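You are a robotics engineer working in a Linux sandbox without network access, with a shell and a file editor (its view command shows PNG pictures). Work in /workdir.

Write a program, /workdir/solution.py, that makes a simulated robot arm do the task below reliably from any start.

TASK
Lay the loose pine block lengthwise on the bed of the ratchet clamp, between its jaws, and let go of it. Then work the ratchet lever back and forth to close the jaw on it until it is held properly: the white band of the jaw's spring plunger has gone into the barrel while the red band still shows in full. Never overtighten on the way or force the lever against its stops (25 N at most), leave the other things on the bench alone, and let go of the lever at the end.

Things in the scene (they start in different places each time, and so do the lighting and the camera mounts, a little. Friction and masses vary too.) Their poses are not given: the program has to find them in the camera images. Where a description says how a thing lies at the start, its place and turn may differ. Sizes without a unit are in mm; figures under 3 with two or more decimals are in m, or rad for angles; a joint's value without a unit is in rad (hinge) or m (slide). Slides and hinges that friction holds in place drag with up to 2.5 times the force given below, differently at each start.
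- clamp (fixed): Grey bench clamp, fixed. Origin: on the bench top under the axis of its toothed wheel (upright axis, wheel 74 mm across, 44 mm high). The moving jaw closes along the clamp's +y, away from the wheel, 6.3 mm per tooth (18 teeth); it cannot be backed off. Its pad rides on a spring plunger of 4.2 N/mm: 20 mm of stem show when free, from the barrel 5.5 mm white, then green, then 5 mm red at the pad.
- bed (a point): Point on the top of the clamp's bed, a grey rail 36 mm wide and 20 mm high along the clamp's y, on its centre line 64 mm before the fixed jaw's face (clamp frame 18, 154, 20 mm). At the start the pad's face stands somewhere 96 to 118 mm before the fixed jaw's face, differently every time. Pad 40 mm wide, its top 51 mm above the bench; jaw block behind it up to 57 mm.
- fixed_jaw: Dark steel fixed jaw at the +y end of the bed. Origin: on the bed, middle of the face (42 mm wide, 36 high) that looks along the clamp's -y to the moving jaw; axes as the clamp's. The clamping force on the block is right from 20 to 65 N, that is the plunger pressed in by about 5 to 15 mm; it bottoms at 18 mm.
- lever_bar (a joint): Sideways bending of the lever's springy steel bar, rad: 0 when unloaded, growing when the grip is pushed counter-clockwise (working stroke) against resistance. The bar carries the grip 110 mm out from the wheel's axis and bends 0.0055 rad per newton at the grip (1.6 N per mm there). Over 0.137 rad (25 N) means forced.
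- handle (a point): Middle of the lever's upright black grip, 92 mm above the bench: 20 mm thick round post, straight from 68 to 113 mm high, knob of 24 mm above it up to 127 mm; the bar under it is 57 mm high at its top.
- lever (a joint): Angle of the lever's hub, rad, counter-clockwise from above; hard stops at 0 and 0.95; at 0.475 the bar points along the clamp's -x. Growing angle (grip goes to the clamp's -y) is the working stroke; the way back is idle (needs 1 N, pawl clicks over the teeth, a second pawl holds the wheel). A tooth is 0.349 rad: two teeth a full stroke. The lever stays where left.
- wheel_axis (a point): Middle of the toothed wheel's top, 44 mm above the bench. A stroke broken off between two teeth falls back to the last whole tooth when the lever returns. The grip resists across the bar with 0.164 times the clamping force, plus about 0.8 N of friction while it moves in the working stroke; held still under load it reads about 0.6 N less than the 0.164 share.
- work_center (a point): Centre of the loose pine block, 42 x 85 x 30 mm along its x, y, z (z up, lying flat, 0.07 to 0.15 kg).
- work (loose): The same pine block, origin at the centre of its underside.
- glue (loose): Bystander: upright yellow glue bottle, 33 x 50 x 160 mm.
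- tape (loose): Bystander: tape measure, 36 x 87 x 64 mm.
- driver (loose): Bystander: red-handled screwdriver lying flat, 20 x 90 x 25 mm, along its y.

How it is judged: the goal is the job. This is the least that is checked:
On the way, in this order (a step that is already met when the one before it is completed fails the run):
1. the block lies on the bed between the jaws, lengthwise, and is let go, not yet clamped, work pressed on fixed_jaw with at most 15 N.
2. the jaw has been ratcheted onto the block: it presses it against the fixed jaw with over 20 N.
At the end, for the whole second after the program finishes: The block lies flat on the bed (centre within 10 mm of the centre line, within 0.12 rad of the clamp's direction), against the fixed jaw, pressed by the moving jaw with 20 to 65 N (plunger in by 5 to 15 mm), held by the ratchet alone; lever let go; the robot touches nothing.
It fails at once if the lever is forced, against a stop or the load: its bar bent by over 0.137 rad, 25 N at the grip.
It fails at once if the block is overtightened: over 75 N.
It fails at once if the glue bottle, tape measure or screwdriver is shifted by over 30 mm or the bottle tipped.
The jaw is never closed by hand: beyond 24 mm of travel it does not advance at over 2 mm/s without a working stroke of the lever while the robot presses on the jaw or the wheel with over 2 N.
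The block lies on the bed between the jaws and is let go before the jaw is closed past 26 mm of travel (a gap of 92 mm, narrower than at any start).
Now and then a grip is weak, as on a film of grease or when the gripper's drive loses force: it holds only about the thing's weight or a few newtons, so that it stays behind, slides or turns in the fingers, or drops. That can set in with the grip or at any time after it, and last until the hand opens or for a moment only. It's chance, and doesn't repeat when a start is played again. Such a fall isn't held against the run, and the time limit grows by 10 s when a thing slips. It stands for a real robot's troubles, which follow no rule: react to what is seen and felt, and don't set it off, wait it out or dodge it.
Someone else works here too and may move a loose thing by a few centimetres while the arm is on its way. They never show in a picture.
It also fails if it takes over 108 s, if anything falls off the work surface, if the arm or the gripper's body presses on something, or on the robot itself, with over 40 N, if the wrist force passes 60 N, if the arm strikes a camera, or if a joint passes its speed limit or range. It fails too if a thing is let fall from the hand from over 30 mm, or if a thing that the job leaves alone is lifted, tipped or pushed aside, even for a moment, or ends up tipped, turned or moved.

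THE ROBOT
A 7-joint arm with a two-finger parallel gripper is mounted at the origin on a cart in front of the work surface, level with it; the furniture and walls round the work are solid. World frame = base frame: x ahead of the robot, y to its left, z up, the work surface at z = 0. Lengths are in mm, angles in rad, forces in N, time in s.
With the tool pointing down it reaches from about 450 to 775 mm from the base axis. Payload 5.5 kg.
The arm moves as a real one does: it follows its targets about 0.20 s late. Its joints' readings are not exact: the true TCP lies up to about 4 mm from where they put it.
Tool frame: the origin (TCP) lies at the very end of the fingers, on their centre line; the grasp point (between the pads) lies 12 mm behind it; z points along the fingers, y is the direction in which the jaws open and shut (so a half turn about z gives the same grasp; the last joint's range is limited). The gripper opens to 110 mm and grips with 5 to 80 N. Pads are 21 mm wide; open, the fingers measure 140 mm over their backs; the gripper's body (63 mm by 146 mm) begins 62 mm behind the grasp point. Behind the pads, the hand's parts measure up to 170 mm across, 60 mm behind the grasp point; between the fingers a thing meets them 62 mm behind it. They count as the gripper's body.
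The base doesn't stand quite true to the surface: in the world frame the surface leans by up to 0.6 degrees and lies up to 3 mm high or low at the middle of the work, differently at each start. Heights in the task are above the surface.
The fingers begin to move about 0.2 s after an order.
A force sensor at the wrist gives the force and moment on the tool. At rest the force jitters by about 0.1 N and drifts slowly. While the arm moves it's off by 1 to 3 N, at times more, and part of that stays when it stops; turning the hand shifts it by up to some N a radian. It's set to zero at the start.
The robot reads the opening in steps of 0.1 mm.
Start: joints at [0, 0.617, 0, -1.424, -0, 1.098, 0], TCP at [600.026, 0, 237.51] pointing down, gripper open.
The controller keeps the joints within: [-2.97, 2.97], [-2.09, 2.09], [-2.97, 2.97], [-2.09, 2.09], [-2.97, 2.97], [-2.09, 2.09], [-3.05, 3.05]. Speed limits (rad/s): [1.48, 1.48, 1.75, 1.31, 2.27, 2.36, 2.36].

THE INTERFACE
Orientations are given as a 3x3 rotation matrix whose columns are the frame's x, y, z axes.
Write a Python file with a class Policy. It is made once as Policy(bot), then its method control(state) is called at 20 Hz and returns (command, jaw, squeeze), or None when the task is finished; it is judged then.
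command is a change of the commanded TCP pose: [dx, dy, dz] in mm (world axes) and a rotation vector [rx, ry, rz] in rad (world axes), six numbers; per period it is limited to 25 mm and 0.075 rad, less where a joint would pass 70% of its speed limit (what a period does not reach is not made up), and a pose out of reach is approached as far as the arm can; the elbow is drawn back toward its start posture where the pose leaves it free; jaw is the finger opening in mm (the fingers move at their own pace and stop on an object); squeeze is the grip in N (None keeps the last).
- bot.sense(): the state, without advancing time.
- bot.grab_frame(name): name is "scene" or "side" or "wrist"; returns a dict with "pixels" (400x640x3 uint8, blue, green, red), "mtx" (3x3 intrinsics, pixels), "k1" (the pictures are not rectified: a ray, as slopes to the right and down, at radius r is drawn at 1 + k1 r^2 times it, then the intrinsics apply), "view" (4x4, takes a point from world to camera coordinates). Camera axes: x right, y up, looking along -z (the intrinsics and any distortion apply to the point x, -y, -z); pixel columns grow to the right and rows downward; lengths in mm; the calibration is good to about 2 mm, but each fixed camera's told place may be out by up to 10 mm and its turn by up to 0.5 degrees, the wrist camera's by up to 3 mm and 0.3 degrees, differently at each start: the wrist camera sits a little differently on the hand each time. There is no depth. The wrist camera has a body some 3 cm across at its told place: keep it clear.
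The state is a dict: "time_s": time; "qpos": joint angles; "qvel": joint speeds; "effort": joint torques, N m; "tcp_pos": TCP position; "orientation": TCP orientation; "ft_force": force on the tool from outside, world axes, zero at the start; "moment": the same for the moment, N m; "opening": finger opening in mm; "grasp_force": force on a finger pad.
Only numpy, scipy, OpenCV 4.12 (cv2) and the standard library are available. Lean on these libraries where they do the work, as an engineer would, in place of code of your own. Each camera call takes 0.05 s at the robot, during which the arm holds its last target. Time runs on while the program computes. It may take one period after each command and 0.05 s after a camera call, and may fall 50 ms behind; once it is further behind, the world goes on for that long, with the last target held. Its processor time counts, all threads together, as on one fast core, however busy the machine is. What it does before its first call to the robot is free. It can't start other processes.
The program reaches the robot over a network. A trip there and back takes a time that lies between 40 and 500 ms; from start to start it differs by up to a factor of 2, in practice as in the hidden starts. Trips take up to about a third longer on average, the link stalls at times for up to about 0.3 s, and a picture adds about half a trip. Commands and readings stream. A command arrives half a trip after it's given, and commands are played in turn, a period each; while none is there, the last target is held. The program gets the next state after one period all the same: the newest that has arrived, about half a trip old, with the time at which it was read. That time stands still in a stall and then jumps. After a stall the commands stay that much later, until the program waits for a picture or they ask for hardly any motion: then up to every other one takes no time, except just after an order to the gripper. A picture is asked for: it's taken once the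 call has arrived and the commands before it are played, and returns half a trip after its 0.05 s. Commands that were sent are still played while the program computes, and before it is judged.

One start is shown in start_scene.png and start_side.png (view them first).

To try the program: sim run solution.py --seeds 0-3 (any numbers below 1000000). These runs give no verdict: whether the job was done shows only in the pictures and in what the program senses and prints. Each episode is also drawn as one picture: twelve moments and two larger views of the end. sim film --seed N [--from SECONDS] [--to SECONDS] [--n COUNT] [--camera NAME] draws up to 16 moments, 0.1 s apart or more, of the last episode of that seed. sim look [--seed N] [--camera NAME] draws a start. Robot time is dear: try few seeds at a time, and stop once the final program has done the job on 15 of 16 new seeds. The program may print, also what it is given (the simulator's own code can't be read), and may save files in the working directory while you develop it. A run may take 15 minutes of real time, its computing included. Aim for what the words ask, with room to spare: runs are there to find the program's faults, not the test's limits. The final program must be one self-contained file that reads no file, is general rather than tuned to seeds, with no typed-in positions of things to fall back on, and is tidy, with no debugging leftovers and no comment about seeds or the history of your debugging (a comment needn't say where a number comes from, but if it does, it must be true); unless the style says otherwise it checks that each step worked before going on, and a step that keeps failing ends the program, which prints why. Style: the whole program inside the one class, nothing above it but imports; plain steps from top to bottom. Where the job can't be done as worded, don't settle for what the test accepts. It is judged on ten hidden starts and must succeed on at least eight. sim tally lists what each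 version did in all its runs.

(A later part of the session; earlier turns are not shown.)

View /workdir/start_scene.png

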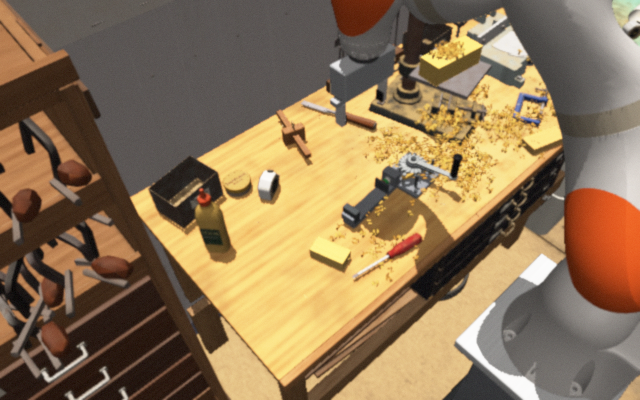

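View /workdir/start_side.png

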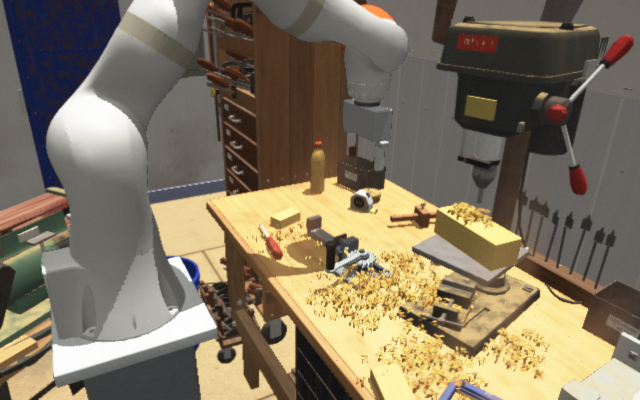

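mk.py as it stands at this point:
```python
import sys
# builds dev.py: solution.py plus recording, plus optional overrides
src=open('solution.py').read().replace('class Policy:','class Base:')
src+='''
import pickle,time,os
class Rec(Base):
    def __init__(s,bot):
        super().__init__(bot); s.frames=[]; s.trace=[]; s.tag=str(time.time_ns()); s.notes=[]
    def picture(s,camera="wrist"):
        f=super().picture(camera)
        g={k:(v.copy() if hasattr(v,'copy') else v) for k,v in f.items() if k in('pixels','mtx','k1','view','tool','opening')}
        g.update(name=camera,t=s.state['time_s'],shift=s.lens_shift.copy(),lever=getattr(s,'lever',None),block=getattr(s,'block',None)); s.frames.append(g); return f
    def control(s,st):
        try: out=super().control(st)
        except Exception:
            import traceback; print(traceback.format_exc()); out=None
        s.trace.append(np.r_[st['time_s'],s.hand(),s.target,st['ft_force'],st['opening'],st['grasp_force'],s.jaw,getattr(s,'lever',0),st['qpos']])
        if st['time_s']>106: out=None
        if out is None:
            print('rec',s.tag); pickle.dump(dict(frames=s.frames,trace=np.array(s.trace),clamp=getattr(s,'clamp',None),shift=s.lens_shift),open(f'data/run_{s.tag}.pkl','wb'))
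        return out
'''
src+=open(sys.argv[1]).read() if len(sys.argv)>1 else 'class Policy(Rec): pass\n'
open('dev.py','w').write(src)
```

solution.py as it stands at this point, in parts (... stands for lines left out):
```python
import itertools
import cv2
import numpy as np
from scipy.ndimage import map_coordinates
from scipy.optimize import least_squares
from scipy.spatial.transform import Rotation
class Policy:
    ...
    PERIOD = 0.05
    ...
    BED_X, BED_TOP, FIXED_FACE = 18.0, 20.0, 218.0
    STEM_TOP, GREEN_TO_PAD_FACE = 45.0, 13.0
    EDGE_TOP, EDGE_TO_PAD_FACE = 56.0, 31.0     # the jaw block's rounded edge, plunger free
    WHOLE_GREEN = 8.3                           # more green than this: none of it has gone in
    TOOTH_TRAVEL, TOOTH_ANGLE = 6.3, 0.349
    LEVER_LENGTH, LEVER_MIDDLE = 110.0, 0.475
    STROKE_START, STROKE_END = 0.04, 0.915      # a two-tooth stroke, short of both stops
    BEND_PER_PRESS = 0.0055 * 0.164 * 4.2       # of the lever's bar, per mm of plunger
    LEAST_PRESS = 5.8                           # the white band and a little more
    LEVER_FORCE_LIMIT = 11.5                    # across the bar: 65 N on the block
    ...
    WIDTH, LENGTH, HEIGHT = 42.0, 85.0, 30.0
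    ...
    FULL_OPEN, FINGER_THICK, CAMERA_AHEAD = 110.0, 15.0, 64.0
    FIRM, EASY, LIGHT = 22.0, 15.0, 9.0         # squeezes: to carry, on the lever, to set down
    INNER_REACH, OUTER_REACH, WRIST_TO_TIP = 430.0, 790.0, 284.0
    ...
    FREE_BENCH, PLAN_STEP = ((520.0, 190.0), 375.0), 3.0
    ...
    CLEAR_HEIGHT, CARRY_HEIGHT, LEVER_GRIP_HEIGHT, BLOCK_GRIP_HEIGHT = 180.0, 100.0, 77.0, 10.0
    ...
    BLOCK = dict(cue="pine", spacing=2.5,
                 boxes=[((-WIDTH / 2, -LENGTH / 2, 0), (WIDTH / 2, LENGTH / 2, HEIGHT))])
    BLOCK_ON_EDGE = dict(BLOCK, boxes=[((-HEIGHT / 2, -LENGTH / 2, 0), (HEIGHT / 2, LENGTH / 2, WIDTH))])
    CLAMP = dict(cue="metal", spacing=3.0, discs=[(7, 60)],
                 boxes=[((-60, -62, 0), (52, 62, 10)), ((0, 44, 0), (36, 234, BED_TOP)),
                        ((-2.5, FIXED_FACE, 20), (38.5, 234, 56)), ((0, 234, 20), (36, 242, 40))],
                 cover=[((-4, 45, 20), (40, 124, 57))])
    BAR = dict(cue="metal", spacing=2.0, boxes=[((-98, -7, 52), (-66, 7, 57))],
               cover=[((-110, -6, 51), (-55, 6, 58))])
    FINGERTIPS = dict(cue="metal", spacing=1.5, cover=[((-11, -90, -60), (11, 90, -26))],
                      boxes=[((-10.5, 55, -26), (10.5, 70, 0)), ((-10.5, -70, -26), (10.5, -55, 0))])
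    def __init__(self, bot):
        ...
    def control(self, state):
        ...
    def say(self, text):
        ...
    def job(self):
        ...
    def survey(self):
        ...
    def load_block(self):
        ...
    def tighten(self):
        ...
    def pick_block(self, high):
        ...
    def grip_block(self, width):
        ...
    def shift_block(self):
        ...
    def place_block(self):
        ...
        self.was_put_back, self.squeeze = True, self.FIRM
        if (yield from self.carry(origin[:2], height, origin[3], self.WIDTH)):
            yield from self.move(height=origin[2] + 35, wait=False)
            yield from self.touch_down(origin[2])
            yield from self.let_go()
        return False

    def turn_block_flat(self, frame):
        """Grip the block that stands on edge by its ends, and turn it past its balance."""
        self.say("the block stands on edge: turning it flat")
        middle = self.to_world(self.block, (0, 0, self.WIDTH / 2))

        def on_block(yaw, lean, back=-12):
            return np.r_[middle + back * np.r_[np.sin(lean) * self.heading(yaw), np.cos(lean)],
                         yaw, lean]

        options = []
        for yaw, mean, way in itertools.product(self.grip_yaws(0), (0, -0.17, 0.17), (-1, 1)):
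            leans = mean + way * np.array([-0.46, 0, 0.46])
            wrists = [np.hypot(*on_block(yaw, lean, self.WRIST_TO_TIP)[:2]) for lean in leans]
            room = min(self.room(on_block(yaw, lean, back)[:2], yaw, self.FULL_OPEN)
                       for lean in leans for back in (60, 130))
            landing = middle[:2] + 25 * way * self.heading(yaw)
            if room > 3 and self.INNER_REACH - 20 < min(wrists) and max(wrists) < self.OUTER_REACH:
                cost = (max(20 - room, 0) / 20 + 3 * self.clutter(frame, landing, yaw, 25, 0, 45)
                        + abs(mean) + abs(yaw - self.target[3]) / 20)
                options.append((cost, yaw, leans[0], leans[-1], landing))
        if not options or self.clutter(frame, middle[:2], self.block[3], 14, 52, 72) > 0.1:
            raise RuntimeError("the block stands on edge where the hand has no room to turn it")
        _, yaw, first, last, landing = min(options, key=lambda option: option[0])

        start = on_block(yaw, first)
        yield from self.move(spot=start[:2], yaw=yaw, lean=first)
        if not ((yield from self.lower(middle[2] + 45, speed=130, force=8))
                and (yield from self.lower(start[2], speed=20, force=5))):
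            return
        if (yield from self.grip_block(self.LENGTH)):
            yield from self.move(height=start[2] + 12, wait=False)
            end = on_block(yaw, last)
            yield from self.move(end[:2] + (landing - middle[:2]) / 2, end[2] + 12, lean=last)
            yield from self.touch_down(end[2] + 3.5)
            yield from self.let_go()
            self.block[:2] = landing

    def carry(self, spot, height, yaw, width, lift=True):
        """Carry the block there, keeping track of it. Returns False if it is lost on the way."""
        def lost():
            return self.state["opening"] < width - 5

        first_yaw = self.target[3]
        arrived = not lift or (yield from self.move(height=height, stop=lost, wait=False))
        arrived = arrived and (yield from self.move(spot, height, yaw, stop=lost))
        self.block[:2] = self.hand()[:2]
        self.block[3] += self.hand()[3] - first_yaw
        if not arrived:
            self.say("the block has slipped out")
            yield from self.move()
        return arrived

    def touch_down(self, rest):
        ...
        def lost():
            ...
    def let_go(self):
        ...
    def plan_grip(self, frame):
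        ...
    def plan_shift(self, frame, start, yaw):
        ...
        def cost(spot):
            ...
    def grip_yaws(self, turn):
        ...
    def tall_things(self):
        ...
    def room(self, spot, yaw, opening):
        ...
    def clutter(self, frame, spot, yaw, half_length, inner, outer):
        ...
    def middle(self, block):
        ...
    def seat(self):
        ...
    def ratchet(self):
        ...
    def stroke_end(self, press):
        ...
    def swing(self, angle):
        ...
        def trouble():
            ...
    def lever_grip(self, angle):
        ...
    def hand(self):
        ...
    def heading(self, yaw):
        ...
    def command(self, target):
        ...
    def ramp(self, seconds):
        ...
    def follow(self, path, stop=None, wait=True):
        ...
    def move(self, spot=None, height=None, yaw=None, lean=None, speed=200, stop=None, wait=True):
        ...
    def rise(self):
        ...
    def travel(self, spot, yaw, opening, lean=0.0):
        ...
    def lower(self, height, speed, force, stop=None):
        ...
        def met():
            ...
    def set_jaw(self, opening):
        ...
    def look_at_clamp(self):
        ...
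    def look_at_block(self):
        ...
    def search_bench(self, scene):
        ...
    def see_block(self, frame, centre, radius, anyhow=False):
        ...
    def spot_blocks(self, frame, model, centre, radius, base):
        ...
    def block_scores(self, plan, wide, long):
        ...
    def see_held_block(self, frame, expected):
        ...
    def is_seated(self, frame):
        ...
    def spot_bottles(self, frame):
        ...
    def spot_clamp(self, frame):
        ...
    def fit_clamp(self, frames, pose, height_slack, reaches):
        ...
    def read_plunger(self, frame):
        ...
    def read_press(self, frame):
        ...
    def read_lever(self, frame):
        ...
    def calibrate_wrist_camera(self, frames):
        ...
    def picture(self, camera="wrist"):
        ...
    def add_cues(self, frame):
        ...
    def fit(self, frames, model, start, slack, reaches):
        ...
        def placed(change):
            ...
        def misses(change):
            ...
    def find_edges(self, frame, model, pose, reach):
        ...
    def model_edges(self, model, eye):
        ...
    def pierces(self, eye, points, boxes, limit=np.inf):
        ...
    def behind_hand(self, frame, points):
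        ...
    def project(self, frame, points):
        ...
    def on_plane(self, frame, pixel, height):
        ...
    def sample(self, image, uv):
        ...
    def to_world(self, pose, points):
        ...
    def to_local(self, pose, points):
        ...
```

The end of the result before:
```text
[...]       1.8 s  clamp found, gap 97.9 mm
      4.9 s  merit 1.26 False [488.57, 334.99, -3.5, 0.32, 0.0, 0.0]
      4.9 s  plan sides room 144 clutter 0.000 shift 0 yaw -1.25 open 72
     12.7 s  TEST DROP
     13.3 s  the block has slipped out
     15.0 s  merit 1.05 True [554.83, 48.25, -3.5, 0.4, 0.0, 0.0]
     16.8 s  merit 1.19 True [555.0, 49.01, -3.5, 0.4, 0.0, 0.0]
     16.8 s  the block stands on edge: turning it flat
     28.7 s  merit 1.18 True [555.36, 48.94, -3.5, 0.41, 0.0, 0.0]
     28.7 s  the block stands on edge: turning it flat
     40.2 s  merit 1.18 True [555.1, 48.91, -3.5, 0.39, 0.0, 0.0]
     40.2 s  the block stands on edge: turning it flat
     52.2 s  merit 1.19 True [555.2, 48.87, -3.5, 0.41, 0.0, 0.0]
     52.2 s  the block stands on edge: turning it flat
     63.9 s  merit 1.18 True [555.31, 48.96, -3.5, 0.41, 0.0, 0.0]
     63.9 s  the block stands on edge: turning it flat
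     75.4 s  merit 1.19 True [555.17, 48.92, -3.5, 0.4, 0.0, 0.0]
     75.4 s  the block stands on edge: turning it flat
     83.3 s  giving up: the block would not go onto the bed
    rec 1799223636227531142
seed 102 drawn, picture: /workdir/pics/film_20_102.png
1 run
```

```bash
cd /workdir && sim film --seed 102 --from 19 --to 28 --n 16 --camera wrist; python3 - <<'E'
import glob,pickle,numpy as np
np.set_printoptions(suppress=True,linewidth=200,precision=2)
d=pickle.load(open(sorted(glob.glob('data/run_*.pkl'))[-1],'rb'))
t=d['trace']; m=(t[:,0]>17)&(t[:,0]<28)
print(t[m][::4,:17])
E
```

```text
picture: /workdir/pics/part_5_102.png
[[17.5917 543.2339404712109 75.92831900372269 176.50196747028963 -1.1741031135530329 2.168055024662163e-05 543.2728468204868 75.73365575512673 176.4953731011346 -1.1838066297012715
  -0.0039025213113474616 0.14331961851816347 0.24658095504923844 -0.06353209205367408 110.055 0.0 110.0]
 [17.7917 543.2423250279729 75.85161786884477 176.49074139647465 -1.1744458503052675 -9.643166358074024e-05 543.7329933251616 73.13566161759672 176.4953731011346 -1.3208707315565829
  -0.059062500000000004 0.338448531796761 0.1959392034777519 -0.09741932916705465 110.055 0.0 110.0]
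 [18.0 543.3501109994785 75.20698417502452 176.45344968752522 -1.2061513465858167 -0.0127360351764283 544.3899286268895 69.42659495016203 176.4953731011346 -1.516552424655682 -0.1378125
  0.7577587954516902 -0.42009340413512486 -0.6434246702657476 110.055 0.0 110.0]
 [18.2 543.6624489666185 72.62903008067667 176.19759265929736 -1.340909585709913 -0.06660547334191319 545.0468639286175 65.71752828272733 176.4953731011346 -1.7122341177547815 -0.2165625
  -1.1082923935251308 0.22348966571358878 -0.2086053025142166 110.055 0.0 110.0]
 [18.3917 544.1996729012301 69.32570701038088 176.05410276874957 -1.5188388167367173 -0.13757928834632224 545.7037992303455 62.00846161529264 176.4953731011346 -1.907915810853881 -0.2953125
  -0.6859334621077635 0.23616513881119852 -0.06610974076945127 110.055 0.0 110.0]
 [18.5917 544.9336904882033 65.6039252736921 176.04459820607437 -1.7132667072196952 -0.21531523668229915 546.3607345320734 58.29939494785795 176.4953731011346 -2.1035975039529804 -0.3740625
  -0.4750575793616042 -1.338513477559312 0.5518900999032892 110.055 0.0 110.0]
 [18.8 545.7705655878757 61.627883749642926 176.1446063994565 -1.9172412487932728 -0.29724103775117733 547.0176698338013 54.59032828042325 176.4953731011346 -2.29927919705208 -0.4528125
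  -0.5855086706052937 1.0058881627224439 0.5034365849443001 110.055 0.0 110.0]
 [19.0 546.5298621046311 57.82112420439002 176.24375119507252 -2.113297730003543 -0.3761647699889118 547.6746051355292 50.88126161298855 176.4953731011346 -2.4949608901511793 -0.5315625
  -0.6883411579580861 -0.4338618902924811 0.31422180982922526 110.055 0.0 110.0]
 [19.1917 547.1960662074791 54.24873479620976 176.3017803860727 -2.3012321843536063 -0.4516916888352398 548.298985465636 47.35600080859986 176.4953731011346 -2.6809454152812653 -0.6064099786886525
  0.9098122190966762 -0.6528797157095187 -0.9299876820726956 110.055 0.0 110.0]
 [19.4 547.8554698059379 50.49321927782409 176.29655758918744 -2.5053309692242474 -0.5335357328020716 548.4957742626891 46.24492827869519 176.4953731011346 -2.7395630065250534 -0.63
  -0.46833396186116233 0.013079046156186519 -0.14088976626078628 110.055 0.0 110.0]
 [19.5917 548.3360487333763 47.52016430483435 176.18792269275855 -2.666255801481175 -0.5988316075630753 548.4957742626891 46.24492827869519 176.4953731011346 -2.7395630065250534 -0.63
  1.7779987344396764 -0.03419728231471575 0.07545901720139567 110.055 0.0 110.0]
 [19.7917 548.4899416802847 46.31144096477244 176.3396907151667 -2.7284486151981073 -0.6252440082234527 548.4957742626891 46.24492827869519 176.4953731011346 -2.7395630065250534 -0.63
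  0.16933537399722737 -0.09382768374237863 0.02889486352554732 110.055 0.0 110.0]
 [19.9833 548.4893824065158 46.24516899858368 176.457819195243 -2.738035862158645 -0.6293427453647539 548.4957742626891 46.24492827869519 175.23995883801328 -2.7395630065250534 -0.63
  0.09993885836439514 0.26352397213437273 0.02105795427947771 110.055 0.0 110.0]
 [20.1917 548.4869857952226 46.23461851154902 176.47413575020957 -2.7393984866555146 -0.6299423903730768 548.4957742626891 46.24492827869519 157.4953731011346 -2.7395630065250534 -0.63
  0.26491519772294325 0.20558779528930632 0.060336471945651254 110.055 0.0 110.0]
 [20.3917 548.573211716118 46.23937000461018 173.19933216159927 -2.7395338030963883 -0.6297423652241463 548.4957742626891 46.24492827869519 132.16203976780125 -2.7395630065250534 -0.63
  -0.20103356707842474 -0.4045943263296623 1.0202966785361252 110.055 0.0 110.0]
 [20.6 548.6298054371842 46.237854851830456 155.10368307102488 -2.7395264907875854 -0.6298139255876077 548.4957742626891 46.24492827869519 106.82870643446792 -2.7395630065250534 -0.63
  0.5207645683637465 0.16155817400909553 0.9012586371180535 110.055 0.0 110.0]
 [20.7917 548.6247378463686 46.23596774595324 131.92582282774882 -2.7395099121687663 -0.629995924528344 548.4957742626891 46.24492827869519 81.49537310113459 -2.7395630065250534 -0.63
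  -0.4273165660960966 -0.36873342491712374 -0.16283872682883704 110.055 0.0 110.0]
 [20.9917 548.6304949628621 46.243367981581244 106.75060079728853 -2.739485257014002 -0.630015893119027 548.4957742626891 46.24492827869519 63.750787364255885 -2.7395630065250534 -0.63
  0.12526185457954506 -0.0017520495224755575 -0.31285151381243026 110.055 0.0 110.0]
 [21.1917 548.5919415349036 46.242425870234925 81.9036810811277 -2.7394943463087262 -0.630094845788252 548.4957742626891 46.24492827869519 62.49537310113459 -2.7395630065250534 -0.63
  1.0394061826261287 -0.3504127137649641 -0.8971381492606584 110.055 0.0 110.0]
 [21.4 548.4274264944614 46.22437989708307 66.01279918568565 -2.73954795886951 -0.6303148512018344 548.4957742626891 46.24492827869519 62.49537310113459 -2.7395630065250534 -0.63 0.1464393136408123
  -0.1398322695368009 -1.264512862383866 110.055 0.0 110.0]
 [21.6 548.4722169795599 46.232223639496276 62.94446798559686 -2.7395710413809864 -0.6300788666774595 548.4957742626891 46.24492827869519 62.49537310113459 -2.7395630065250534 -0.63
  0.27866621060863783 0.08592905572993269 -0.05901893442525942 110.055 0.0 110.0]
 [21.8 548.4830569048008 46.23731561789544 62.542575550804806 -2.739556650831428 -0.6300157186944431 548.4957742626891 46.24492827869519 61.30376551191162 -2.7395630065250534 -0.63 0.321051678522067
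  0.2818126054299849 0.020894049334762053 110.055 0.0 110.0]
 [21.9917 548.4941967281945 46.23641004478022 62.42784500834038 -2.739575986216714 -0.6299910019571084 548.4957742626891 46.24492827869519 57.52297945570315 -2.7395630065250534 -0.63
  0.21559940663072402 0.30641848354268314 0.11152002955012538 110.055 0.0 110.0]
 [22.2 548.5110537935699 46.241216056952304 60.774804496377136 -2.739566455885204 -0.6299408635094952 548.4957742626891 46.24492827869519 53.545064539358 -2.7395630065250534 -0.63
  0.14695340047684927 0.17072613939946513 -0.13008749761588 110.055 0.0 110.0]
 [22.35 548.5022439817556 46.246916316729084 58.22584785494213 -2.739563151893115 -0.629965650860155 548.4957742626891 46.24492827869519 49.56714962301285 -2.7395630065250534 -0.63
  0.19022942322322467 -0.05166545529589929 -0.26461115167115734 110.055 0.0 110.0]
 [22.6 548.4890938109988 46.23724341142914 53.547103868800136 -2.7395666276672364 -0.6300075005520217 548.4957742626891 46.24492827869519 45.5892347066677 -2.7395630065250534 -0.63
  0.2891873981497123 0.3958458345824476 -0.35353851815744747 110.055 0.0 110.0]
 [22.7917 548.4972358818477 46.236126587375104 50.002553487294094 -2.739566897570968 -0.6299973595540623 548.4957742626891 46.24492827869519 41.611319790322554 -2.7395630065250534 -0.63
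  0.5012449845668558 -0.012938642776737765 0.1773025561707096 110.055 0.0 110.0]
 [22.9917 548.4913962806088 46.23636753877243 46.06065277392014 -2.739569036234985 -0.6300094451774819 548.4957742626891 46.24492827869519 37.6334048739774 -2.7395630065250534 -0.63
  -0.1734200903416137 0.17744390981302743 -0.19535913694689122 110.055 0.0 110.0]
 [23.1917 548.4953461167161 46.2358723953306 42.09757639471771 -2.7395693689776563 -0.6299946374282337 548.4957742626891 46.24492827869519 33.655489957632255 -2.7395630065250534 -0.63
  0.40454206261006564 -0.03217144542688184 0.10592577079474833 110.055 0.0 110.0]
 [23.3917 548.4957236082015 46.222821886569115 38.12131344673886 -2.7395653709988053 -0.6300078647484622 548.4957742626891 46.24492827869519 29.6775750412871 -2.7395630065250534 -0.63
  0.40701230435360997 -0.10348646551882057 0.21918933414954908 110.055 0.0 110.0]
 [23.5917 548.4970677595624 46.24383914982568 34.142968857255184 -2.739555691419362 -0.6299848600720989 548.4957742626891 46.24492827869519 25.69966012494195 -2.7395630065250534 -0.63
  0.23209804496470754 0.04363961076099594 -0.2175534615658183 110.055 0.0 110.0]
 [23.7917 548.4939654051483 46.24330333549742 30.16250317032499 -2.7395510390527376 -0.6299981153326785 548.4957742626891 46.24492827869519 21.7217452085968 -2.7395630065250534 -0.63
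  -0.27049464797088435 -0.04062303701608272 -0.16886776159098704 110.055 0.0 110.0]
 [23.9917 548.4945806970177 46.237196007145435 26.18340754419157 -2.739556421547155 -0.630001745394917 548.4957742626891 46.24492827869519 17.743830292251644 -2.7395630065250534 -0.63
  -0.00688331019394686 -0.3595425482934979 -0.051139591068328334 110.055 0.0 110.0]
 [24.1917 548.4954581968557 46.24646460731458 22.212023414259047 -2.7395502078407388 -0.6299880243393573 548.4957742626891 46.24492827869519 13.765915375906502 -2.7395630065250534 -0.63
  0.05570196916043728 0.07575067723749274 0.03866087623066161 110.055 0.0 110.0]
 [24.3917 548.4961410510938 46.23529824891416 18.232119501483684 -2.7395802756819894 -0.6299856920034943 548.4957742626891 46.24492827869519 9.824409969061797 -2.7395630065250534 -0.63
  0.4749165520212191 0.6465016645066994 -0.14171062525283745 110.055 0.0 110.0]
 [24.6 548.4942650225398 46.23720823650597 14.087061557229465 -2.7395604558340354 -0.6299995937907344 548.4957742626891 46.24492827869519 7.835452510889226 -2.7395630065250534 -0.63
  -0.03132447918985464 -0.0012626751535898817 0.20149623665601643 110.055 0.0 110.0]
 [24.7917 548.4725752408004 46.20856521094973 10.527130386404409 -2.7396753288742652 -0.6302093634530026 548.4957742626891 46.24492827869519 10.727130386404408 -2.7395630065250534 -0.63
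  -0.7482492216544321 0.045697510903048376 6.067722427966794 110.055 2.3026844020932913 110.0]
 [24.9917 548.4828466819565 46.10477361564731 9.00164453198712 -2.740111670726302 -0.630853130665926 548.4957742626891 46.24492827869519 10.727130386404408 -2.7395630065250534 -0.63
  -4.183651480163697 0.5610057210955046 20.799229979048345 109.91 7.645448492257856 110.0]
 [25.2 548.4073133106799 46.11389462918521 10.097301186253093 -2.7399596102561556 -0.6306819124860714 548.4957742626891 46.24492827869519 16.316672733687163 -2.7395630065250534 -0.63
  -3.756602325962411 -0.9527747701933333 5.742558336950667 110.055 3.3414307625207584 110.0]
 [25.3833 548.3309568155937 46.11425179117485 10.672096697125301 -2.7398358710843063 -0.630608564799676 548.4957742626891 46.24492827869519 49.73142278987034 -2.7395630065250534 -0.63
  -3.0839200925328165 -1.1889177399100634 0.789713006607421 110.055 1.6279555158689618 110.0]
 [25.5917 548.2888753772794 46.26129108427684 17.794356213707555 -2.7394921879593466 -0.6305419480071885 548.4957742626891 46.24492827869519 88.73571519333626 -2.7395630065250534 -0.63
  0.060508643029332815 0.29799570782922613 -1.67156429232402 110.055 0.0 110.0]
 [25.8 548.6305932372394 46.27277080948097 48.11947597066995 -2.739514153404753 -0.6302254686822374 548.4957742626891 46.24492827869519 127.74000759680219 -2.7395630065250534 -0.63
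  0.29427509863333334 -0.08176952363588119 -1.6152290082989376 110.055 0.0 110.0]
 [26.0 548.792602404042 46.29638853185684 85.81786835622269 -2.739485329594805 -0.6300170353399127 548.4957742626891 46.24492827869519 164.8114100658103 -2.7395630065250534 -0.63
  0.020287778952001703 0.4782960630494542 -1.3108411305757302 110.055 0.0 110.0]
 [26.1917 548.8053540843567 46.291978268609824 123.02045686148003 -2.739484007164751 -0.6300149322969479 548.4957742626891 46.24492827869519 176.4953731011346 -2.7395630065250534 -0.63
  -0.8558684921121965 0.25395937040167604 -0.6187532210780287 110.055 0.0 110.0]
 [26.3917 548.8278349557775 46.28435245634872 158.54667079504944 -2.7395188844467486 -0.6296721796994499 548.2998441147071 47.382280246577736 176.4953731011346 -2.6807453575966758
  -0.6064099786886525 2.1603171135749615 0.9179128622822407 1.9818233769113962 110.055 0.0 110.0]
 [26.5833 548.6509376006746 46.316533743313 173.4665493227538 -2.7379772157364672 -0.6289971042273701 547.6781881449224 50.990921631595775 176.4953731011346 -2.4941260804633507 -0.5315625
  0.15758790883475757 -0.7185148877889639 0.7131032126977122 110.055 0.0 110.0]
 [26.8 548.3203564087135 47.35103281605428 175.95152915393032 -2.671093984329411 -0.6018761249515479 547.0241192507091 54.78771631391624 176.4953731011346 -2.297776539613989 -0.4528125
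  1.0631045358584705 -0.399050723836265 -1.047536619971849 110.055 0.0 110.0]
 [26.9917 547.8051152974032 50.33068071122474 176.22336911929992 -2.5146331322848625 -0.5380260175052297 546.3700503564958 58.584510996236716 176.4953731011346 -2.1014269987646266 -0.3740625
  -0.7398897675104746 0.3035456583142574 -0.21254995266925472 110.055 0.0 110.0]
 [27.1917 547.2331224685785 53.92965182903508 176.26670507622242 -2.323015539760094 -0.4608963846719819 545.7159814622825 62.38130567855718 176.4953731011346 -1.9050774579152647 -0.2953125
  0.2946359934219657 0.3087040631416509 -0.7499543070997519 110.055 0.0 110.0]
 [27.3917 546.6332325582058 57.693576053360886 176.2665705829399 -2.126820122471634 -0.3822027866162877 545.061912568069 66.17810036087765 176.4953731011346 -1.7087279170659027 -0.2165625
  0.358854862556954 0.8713014051206283 0.09575487967361367 110.055 0.0 110.0]
 [27.5917 545.9384991296678 61.59337987803368 176.21204773994907 -1.929978989303456 -0.30321450364438607 544.4078436738557 69.97489504319812 176.4953731011346 -1.5123783762165406 -0.1378125
  0.8323754439616899 0.15542259543081338 -0.8606986107117466 110.055 0.0 110.0]
 [27.7917 545.1711320096109 65.54901357612502 176.15962057206448 -1.7331746558208945 -0.2241301575508315 543.7537747796424 73.77168972551858 176.4953731011346 -1.3160288353671785
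  -0.05906250000000002 -0.6812150260637289 -0.030488125979533445 0.3699861223984594 110.055 0.0 110.0]
 [27.9917 544.3739582497755 69.45914656635668 176.11861131852382 -1.536484108694898 -0.14543032392822336 543.295636033411 76.43113243995651 176.4953731011346 -1.178496943446194
  -0.0039025213113473844 0.5335440787280741 1.1512566866331795 0.5177461547246838 110.055 0.0 110.0]]
```

View /workdir/pics/part_5_102.png

```bash
cd /workdir && sim film --seed 102 --from 24.6 --to 25.2 --n 4 --camera side;sim film --seed 102 --from 24.6 --to 25.2 --n 4 --camera scene
```

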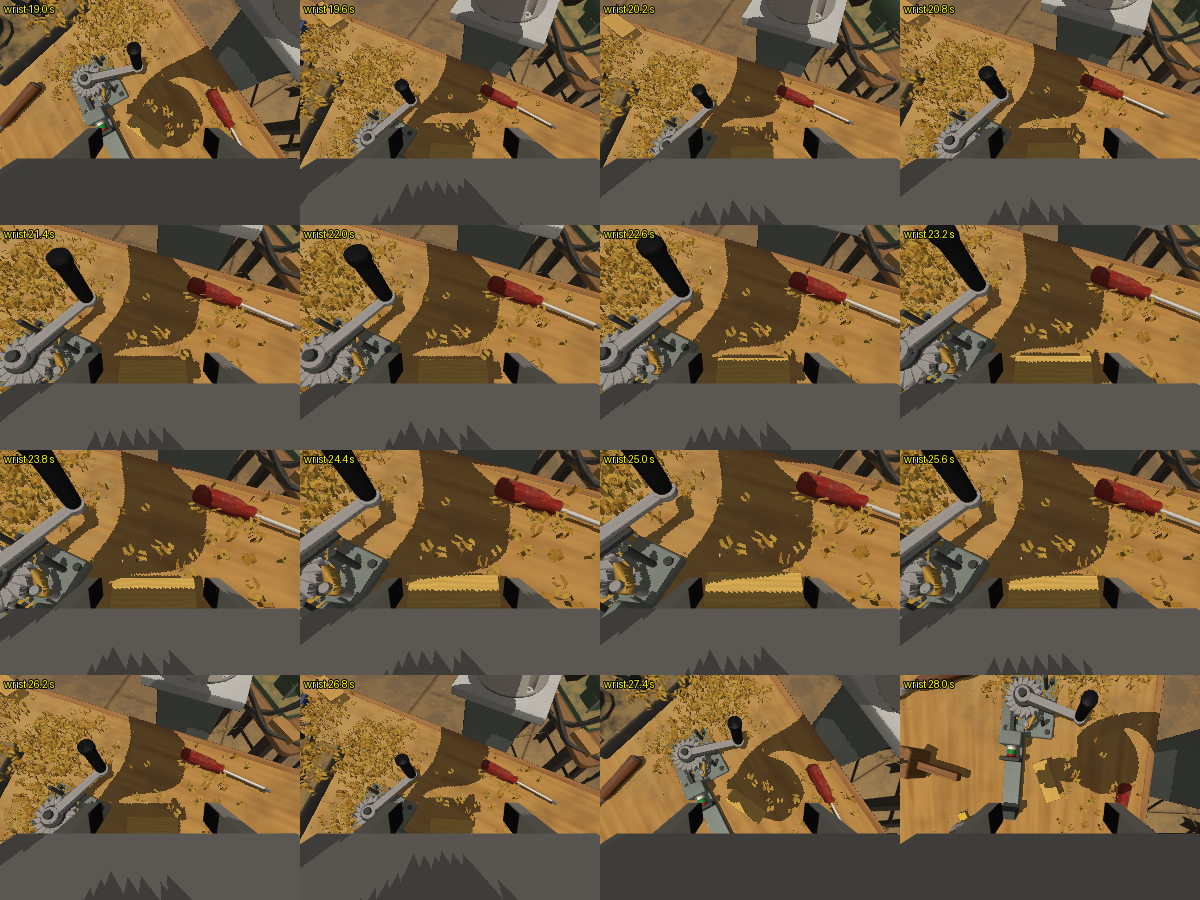

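```text
picture: /workdir/pics/part_6_102.png
picture: /workdir/pics/part_7_102.png
```

```bash
cd /workdir && python3 - <<'E'
s=open('solution.py').read()
a=s.index("    def turn_block_flat"); b=s.index("    def carry(")
t=s[a:b]
t=t.replace("middle = self.to_world(self.block, (0, 0, self.WIDTH / 2))","pads = self.to_world(self.block, (0, 0, self.WIDTH - 9))")
t=t.replace("middle","pads").replace("pads[2] + 45","pads[2] + 25").replace("end[2] + 3.5","end[2] - 1").replace("+ 12, wait","+ 10, wait").replace("end[2] + 12","end[2] + 10")
s=s[:a]+t+s[b:]
open('solution.py','w').write(s)
E
python3 mk.py exp3.py; sed -i "s/<DIST/<50/" dev.py; sim run dev.py --seeds 102
```

```text
seed 102: ran (69.9 s, 0.52 s of it while the program computed)
  peaks (forces smoothed over 0.04 s; joint_speed as a share of its limit): {'wrist_N': 17.24, 'joint_speed': 0.5}; upsets: ['work was moved 26 mm at 3.4 s']
  printed:
      1.8 s  merit 1.27 False [515.53, 325.08, -3.5, 0.31, 0.0, 0.0]
      1.8 s  clamp found, gap 97.9 mm
      4.9 s  merit 1.26 False [488.57, 334.99, -3.5, 0.32, 0.0, 0.0]
      4.9 s  plan sides room 144 clutter 0.000 shift 0 yaw -1.25 open 72
     12.7 s  TEST DROP
     13.3 s  the block has slipped out
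     15.0 s  merit 1.01 True [562.04, 49.66, -3.5, 0.2, 0.0, 0.0]
     16.6 s  merit 1.19 True [562.05, 50.38, -3.5, 0.19, 0.0, 0.0]
     16.6 s  the block stands on edge: turning it flat
     34.4 s  merit 1.25 False [546.94, 46.95, -3.5, 0.19, 0.0, 0.0]
     34.4 s  plan sides room 45 clutter 0.000 shift 0 yaw -1.38 open 72
     42.1 s  held [0.01, 0.22, 1.0, 0.01, 0.01, 0.0] 0.81
     42.1 s  held [0.01, 0.24, 0.88, 0.01, 0.01, 0.0] 0.87
     42.1 s  held [0.01, 0.28, 2.37, -0.0, 0.12, 0.0] 0.72
     42.1 s  held [0.31, 6.0, 1.69, 0.0, 0.07, 0.0] 0.51
     50.9 s  seat 0.4 0.6 play 6.4 yaw 0.004 pitch 0.018 match 0.82
     50.9 s  the block lies on the bed
     55.9 s  plunger at -12.8 mm
     60.6 s  plunger at -4.3 mm
     65.5 s  plunger at +7.6 mm
     68.2 s  seat 0.8 1.2 play -0.2 yaw 0.016 pitch 0.058 match 0.75
     68.2 s  done: the white band is in, 7.2 mm of green shows
    rec 1799223790513111188
seed 102 drawn, picture: /workdir/pics/film_21_102.png
1 run
```

```bash
cd /workdir && python3 mk.py; sim run dev.py --seeds 48,86,2
```

```text
seed 48: ran (51.03 s, 0.16 s of it while the program computed)
  peaks (forces smoothed over 0.04 s; joint_speed as a share of its limit): {'wrist_N': 18.88, 'joint_speed': 0.5}; upsets: ['work was moved 16 mm at 2.7 s']
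  printed:
      1.8 s  merit 1.28 False [608.99, 262.14, -4.27, 2.73, 0.0, 0.0]
      1.8 s  clamp found, gap 117.0 mm
      5.2 s  merit 1.34 False [622.75, 270.18, -4.27, 2.73, 0.0, 0.0]
      5.2 s  plan sides room 22 clutter 0.000 shift 14 yaw -1.98 open 72
     13.6 s  held [-0.01, 0.09, 1.58, -0.01, 0.01, 0.0] 0.91
     13.6 s  held [-0.01, 0.1, 1.5, -0.01, 0.01, 0.0] 0.91
     13.6 s  held [0.36, -5.53, 2.52, -0.01, 0.06, 0.0] 0.56
     13.6 s  held [-0.67, 10.46, 4.79, -0.01, 0.1, 0.0] 0.90
     22.1 s  seat 1.2 1.3 play 16.0 yaw 0.002 pitch -0.004 match 0.97
     22.1 s  the block lies on the bed
     28.6 s  plunger at -32.7 mm
     33.4 s  plunger at -23.3 mm
     38.1 s  plunger at -10.8 mm
     42.9 s  plunger at +0.1 mm
     46.5 s  plunger at +7.9 mm
     49.3 s  seat 1.1 1.5 play -0.3 yaw 0.011 pitch 0.062 match 0.99
     49.3 s  done: the white band is in, 7.2 mm of green shows
    rec 1799223906259389885
seed 86: ran (45.83 s, 0.62 s of it while the program computed)
  peaks (forces smoothed over 0.04 s; joint_speed as a share of its limit): {'wrist_N': 14.84, 'joint_speed': 0.47}
  printed:
      2.4 s  merit 1.10 False [394.98, 416.52, 1.34, 2.01, 0.0, 0.0]
      2.4 s  clamp found, gap 101.5 mm
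      6.1 s  merit 1.37 False [396.75, 413.71, 1.34, 2.01, 0.0, 0.0]
      6.1 s  plan sides room 231 clutter 0.000 shift 0 yaw 0.44 open 72
     15.8 s  held [-0.01, -0.19, 0.83, -0.0, 0.0, 0.0] 0.79
     15.8 s  held [-0.01, -0.16, 0.63, -0.0, 0.0, 0.0] 0.79
     15.8 s  held [-0.0, -0.14, 3.62, -0.0, 0.17, 0.0] 0.84
     15.8 s  held [0.23, 6.79, 1.71, -0.0, 0.06, 0.0] 0.59
     25.2 s  seat 1.2 0.7 play 8.3 yaw -0.002 pitch 0.011 match 0.97
     25.2 s  the block lies on the bed
     31.7 s  plunger at -17.5 mm
     36.5 s  plunger at -4.8 mm
     41.3 s  plunger at +7.8 mm
     44.2 s  seat 1.0 0.9 play -0.2 yaw 0.005 pitch 0.062 match 0.99
     44.2 s  done: the white band is in, 7.3 mm of green shows
    rec 1799223906157539651
seed 2: ran (64.6 s, 0.48 s of it while the program computed)
  peaks (forces smoothed over 0.04 s; joint_speed as a share of its limit): {'wrist_N': 19.72, 'joint_speed': 0.5}; upsets: ['work was moved 19 mm at 4.7 s']
  printed:
      2.4 s  merit 1.29 False [583.97, 382.66, -3.95, 1.98, 0.0, 0.0]
      2.4 s  clamp found, gap 110.6 mm
      5.4 s  merit 1.36 False [600.24, 376.59, -3.95, 2.0, 0.0, 0.0]
      5.4 s  plan ends room 31 clutter 0.000 shift 0 yaw 2.00 open 106
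     13.1 s  moving the block to a freer place
     21.6 s  merit 1.41 False [559.33, 359.49, -3.95, 1.99, 0.0, 0.0]
     21.6 s  plan sides room 29 clutter 0.000 shift 0 yaw 0.42 open 72
     31.4 s  held [0.02, 0.2, 1.09, -0.01, 0.01, 0.0] 0.80
     31.4 s  held [0.03, 0.22, 1.01, -0.01, 0.01, 0.0] 0.80
     31.4 s  held [-0.39, -3.34, 2.59, -0.01, 0.07, 0.0] 0.65
     31.4 s  held [0.73, 6.2, 3.77, -0.01, 0.08, 0.0] 0.51
     39.1 s  seat 1.1 -0.2 play 12.8 yaw -0.000 pitch -0.008 match 0.96
     39.1 s  the block lies on the bed
     45.3 s  plunger at -25.8 mm
     50.1 s  plunger at -17.4 mm
     54.9 s  plunger at -4.8 mm
     59.9 s  plunger at +7.7 mm
     62.8 s  seat 1.2 1.3 play -0.1 yaw 0.005 pitch 0.056 match 0.99
     62.8 s  done: the white band is in, 7.1 mm of green shows
    rec 1799223906017911210
seed 2 drawn, picture: /workdir/pics/film_24_2.png
seed 48 drawn, picture: /workdir/pics/film_24_48.png
seed 86 drawn, picture: /workdir/pics/film_24_86.png
3 run
```

View /workdir/pics/film_24_86.png

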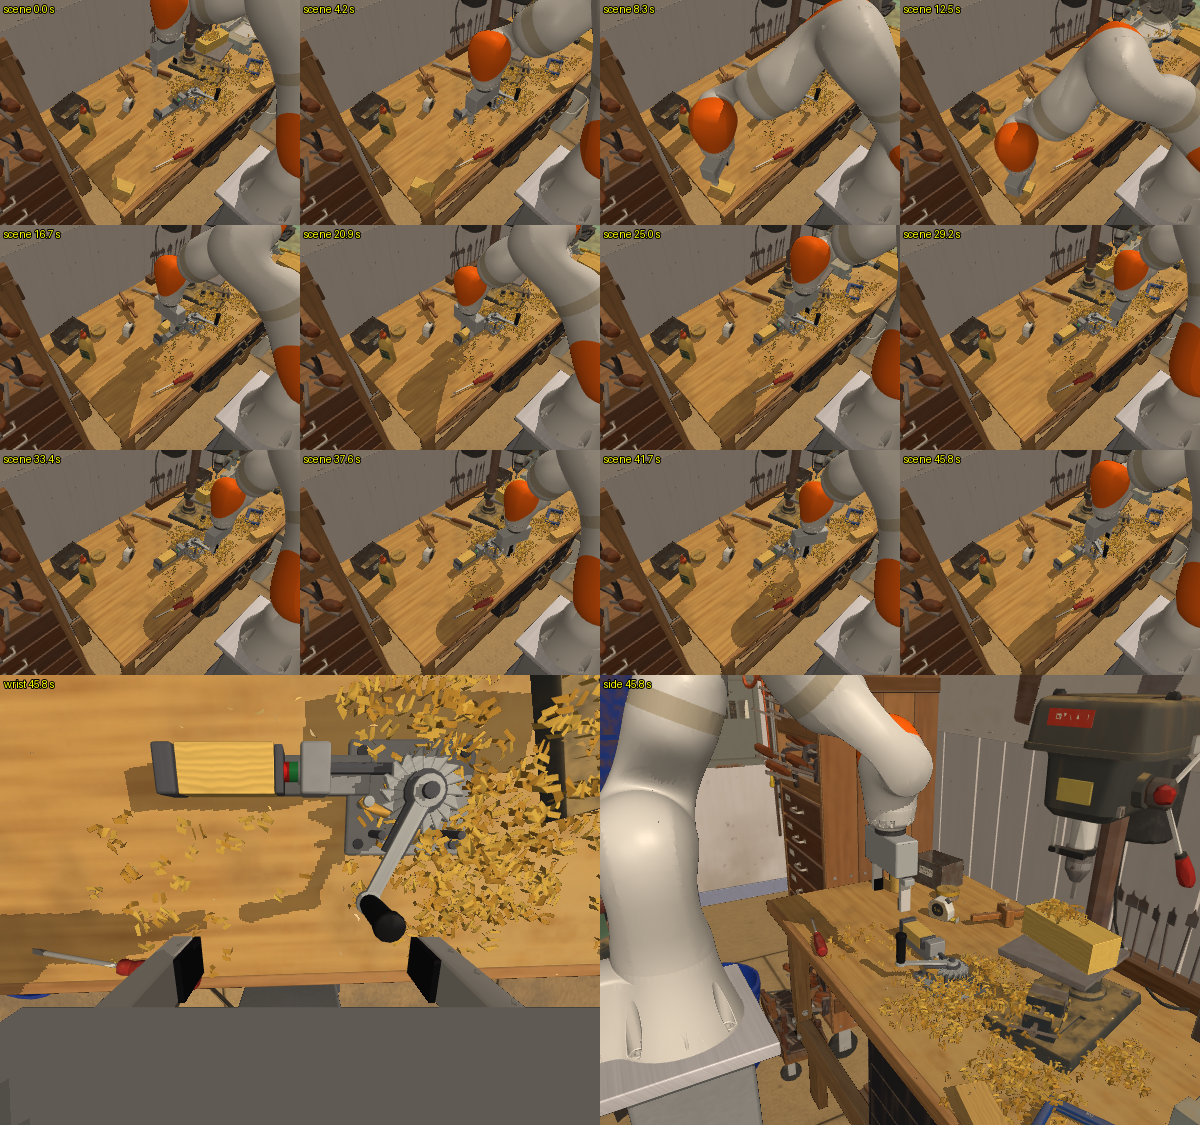

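```bash
cd /workdir && cat > t16.py <<'E'
import glob,pickle,numpy as np,cv2
from solution import Policy
np.set_printoptions(suppress=True,precision=3)
rows=[]
for p in sorted(glob.glob('data/run_*.pkl'))[-3:]:
    d=pickle.load(open(p,'rb')); P=Policy(None); P.clamp=d['clamp']
    fr=[P.add_cues(dict(f)) for f in d['frames'] if f['name']=='wrist']
    tops=[f for f in fr if f['t']>15 and f['opening']>100 and abs(P.to_local(P.clamp,f['tool'][:3,3])[0]+95)<3]
    side=fr[-2]
    P.pad_face,_=P.read_plunger(tops[-1])
    pose,m=P.fit([tops[-1],side],P.BLOCK,P.seat(),(3,3,3,.05,.1,.1),(6,3,2))
    print(P.to_local(P.clamp,pose[:3]),pose[3:]-P.clamp[3:],m)
    row=[]
    for f in (tops[0],tops[-1],side):
        c=P.project(f,P.to_world(P.clamp,(18,160,40))).astype(int)
        im=cv2.copyMakeBorder(f['pixels'],200,200,200,200,0)
        im=cv2.resize(im[c[1]+200-55:c[1]+200+55,c[0]+200-100:c[0]+200+100],None,fx=3,fy=3,interpolation=cv2.INTER_CUBIC)
        for q in [(x,y,z) for x in(-21,21) for y in(-42.5,0,42.5) for z in (0,30)]:
            if f is tops[0]: break
            u=(P.project(f,P.to_world(P.seat(),q))-c+(100,55)+0.5)*3
            cv2.circle(im,tuple(u.astype(int)),2,(255,0,0),-1)
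        row.append(im)
    rows.append(np.hstack(row))
cv2.imwrite('m.png',np.vstack(rows))
E
python3 t16.py
```

View /workdir/m.png

```text
[ 18.69  177.086  18.916] [-0.005  0.012  0.009] 0.8534201954397395
[ 19.268 177.206  18.304] [ 0.005  0.022 -0.004] 0.8877887788778878
[ 19.61  178.226  17.377] [ 0.008  0.015 -0.014] 0.9046052631578947
```

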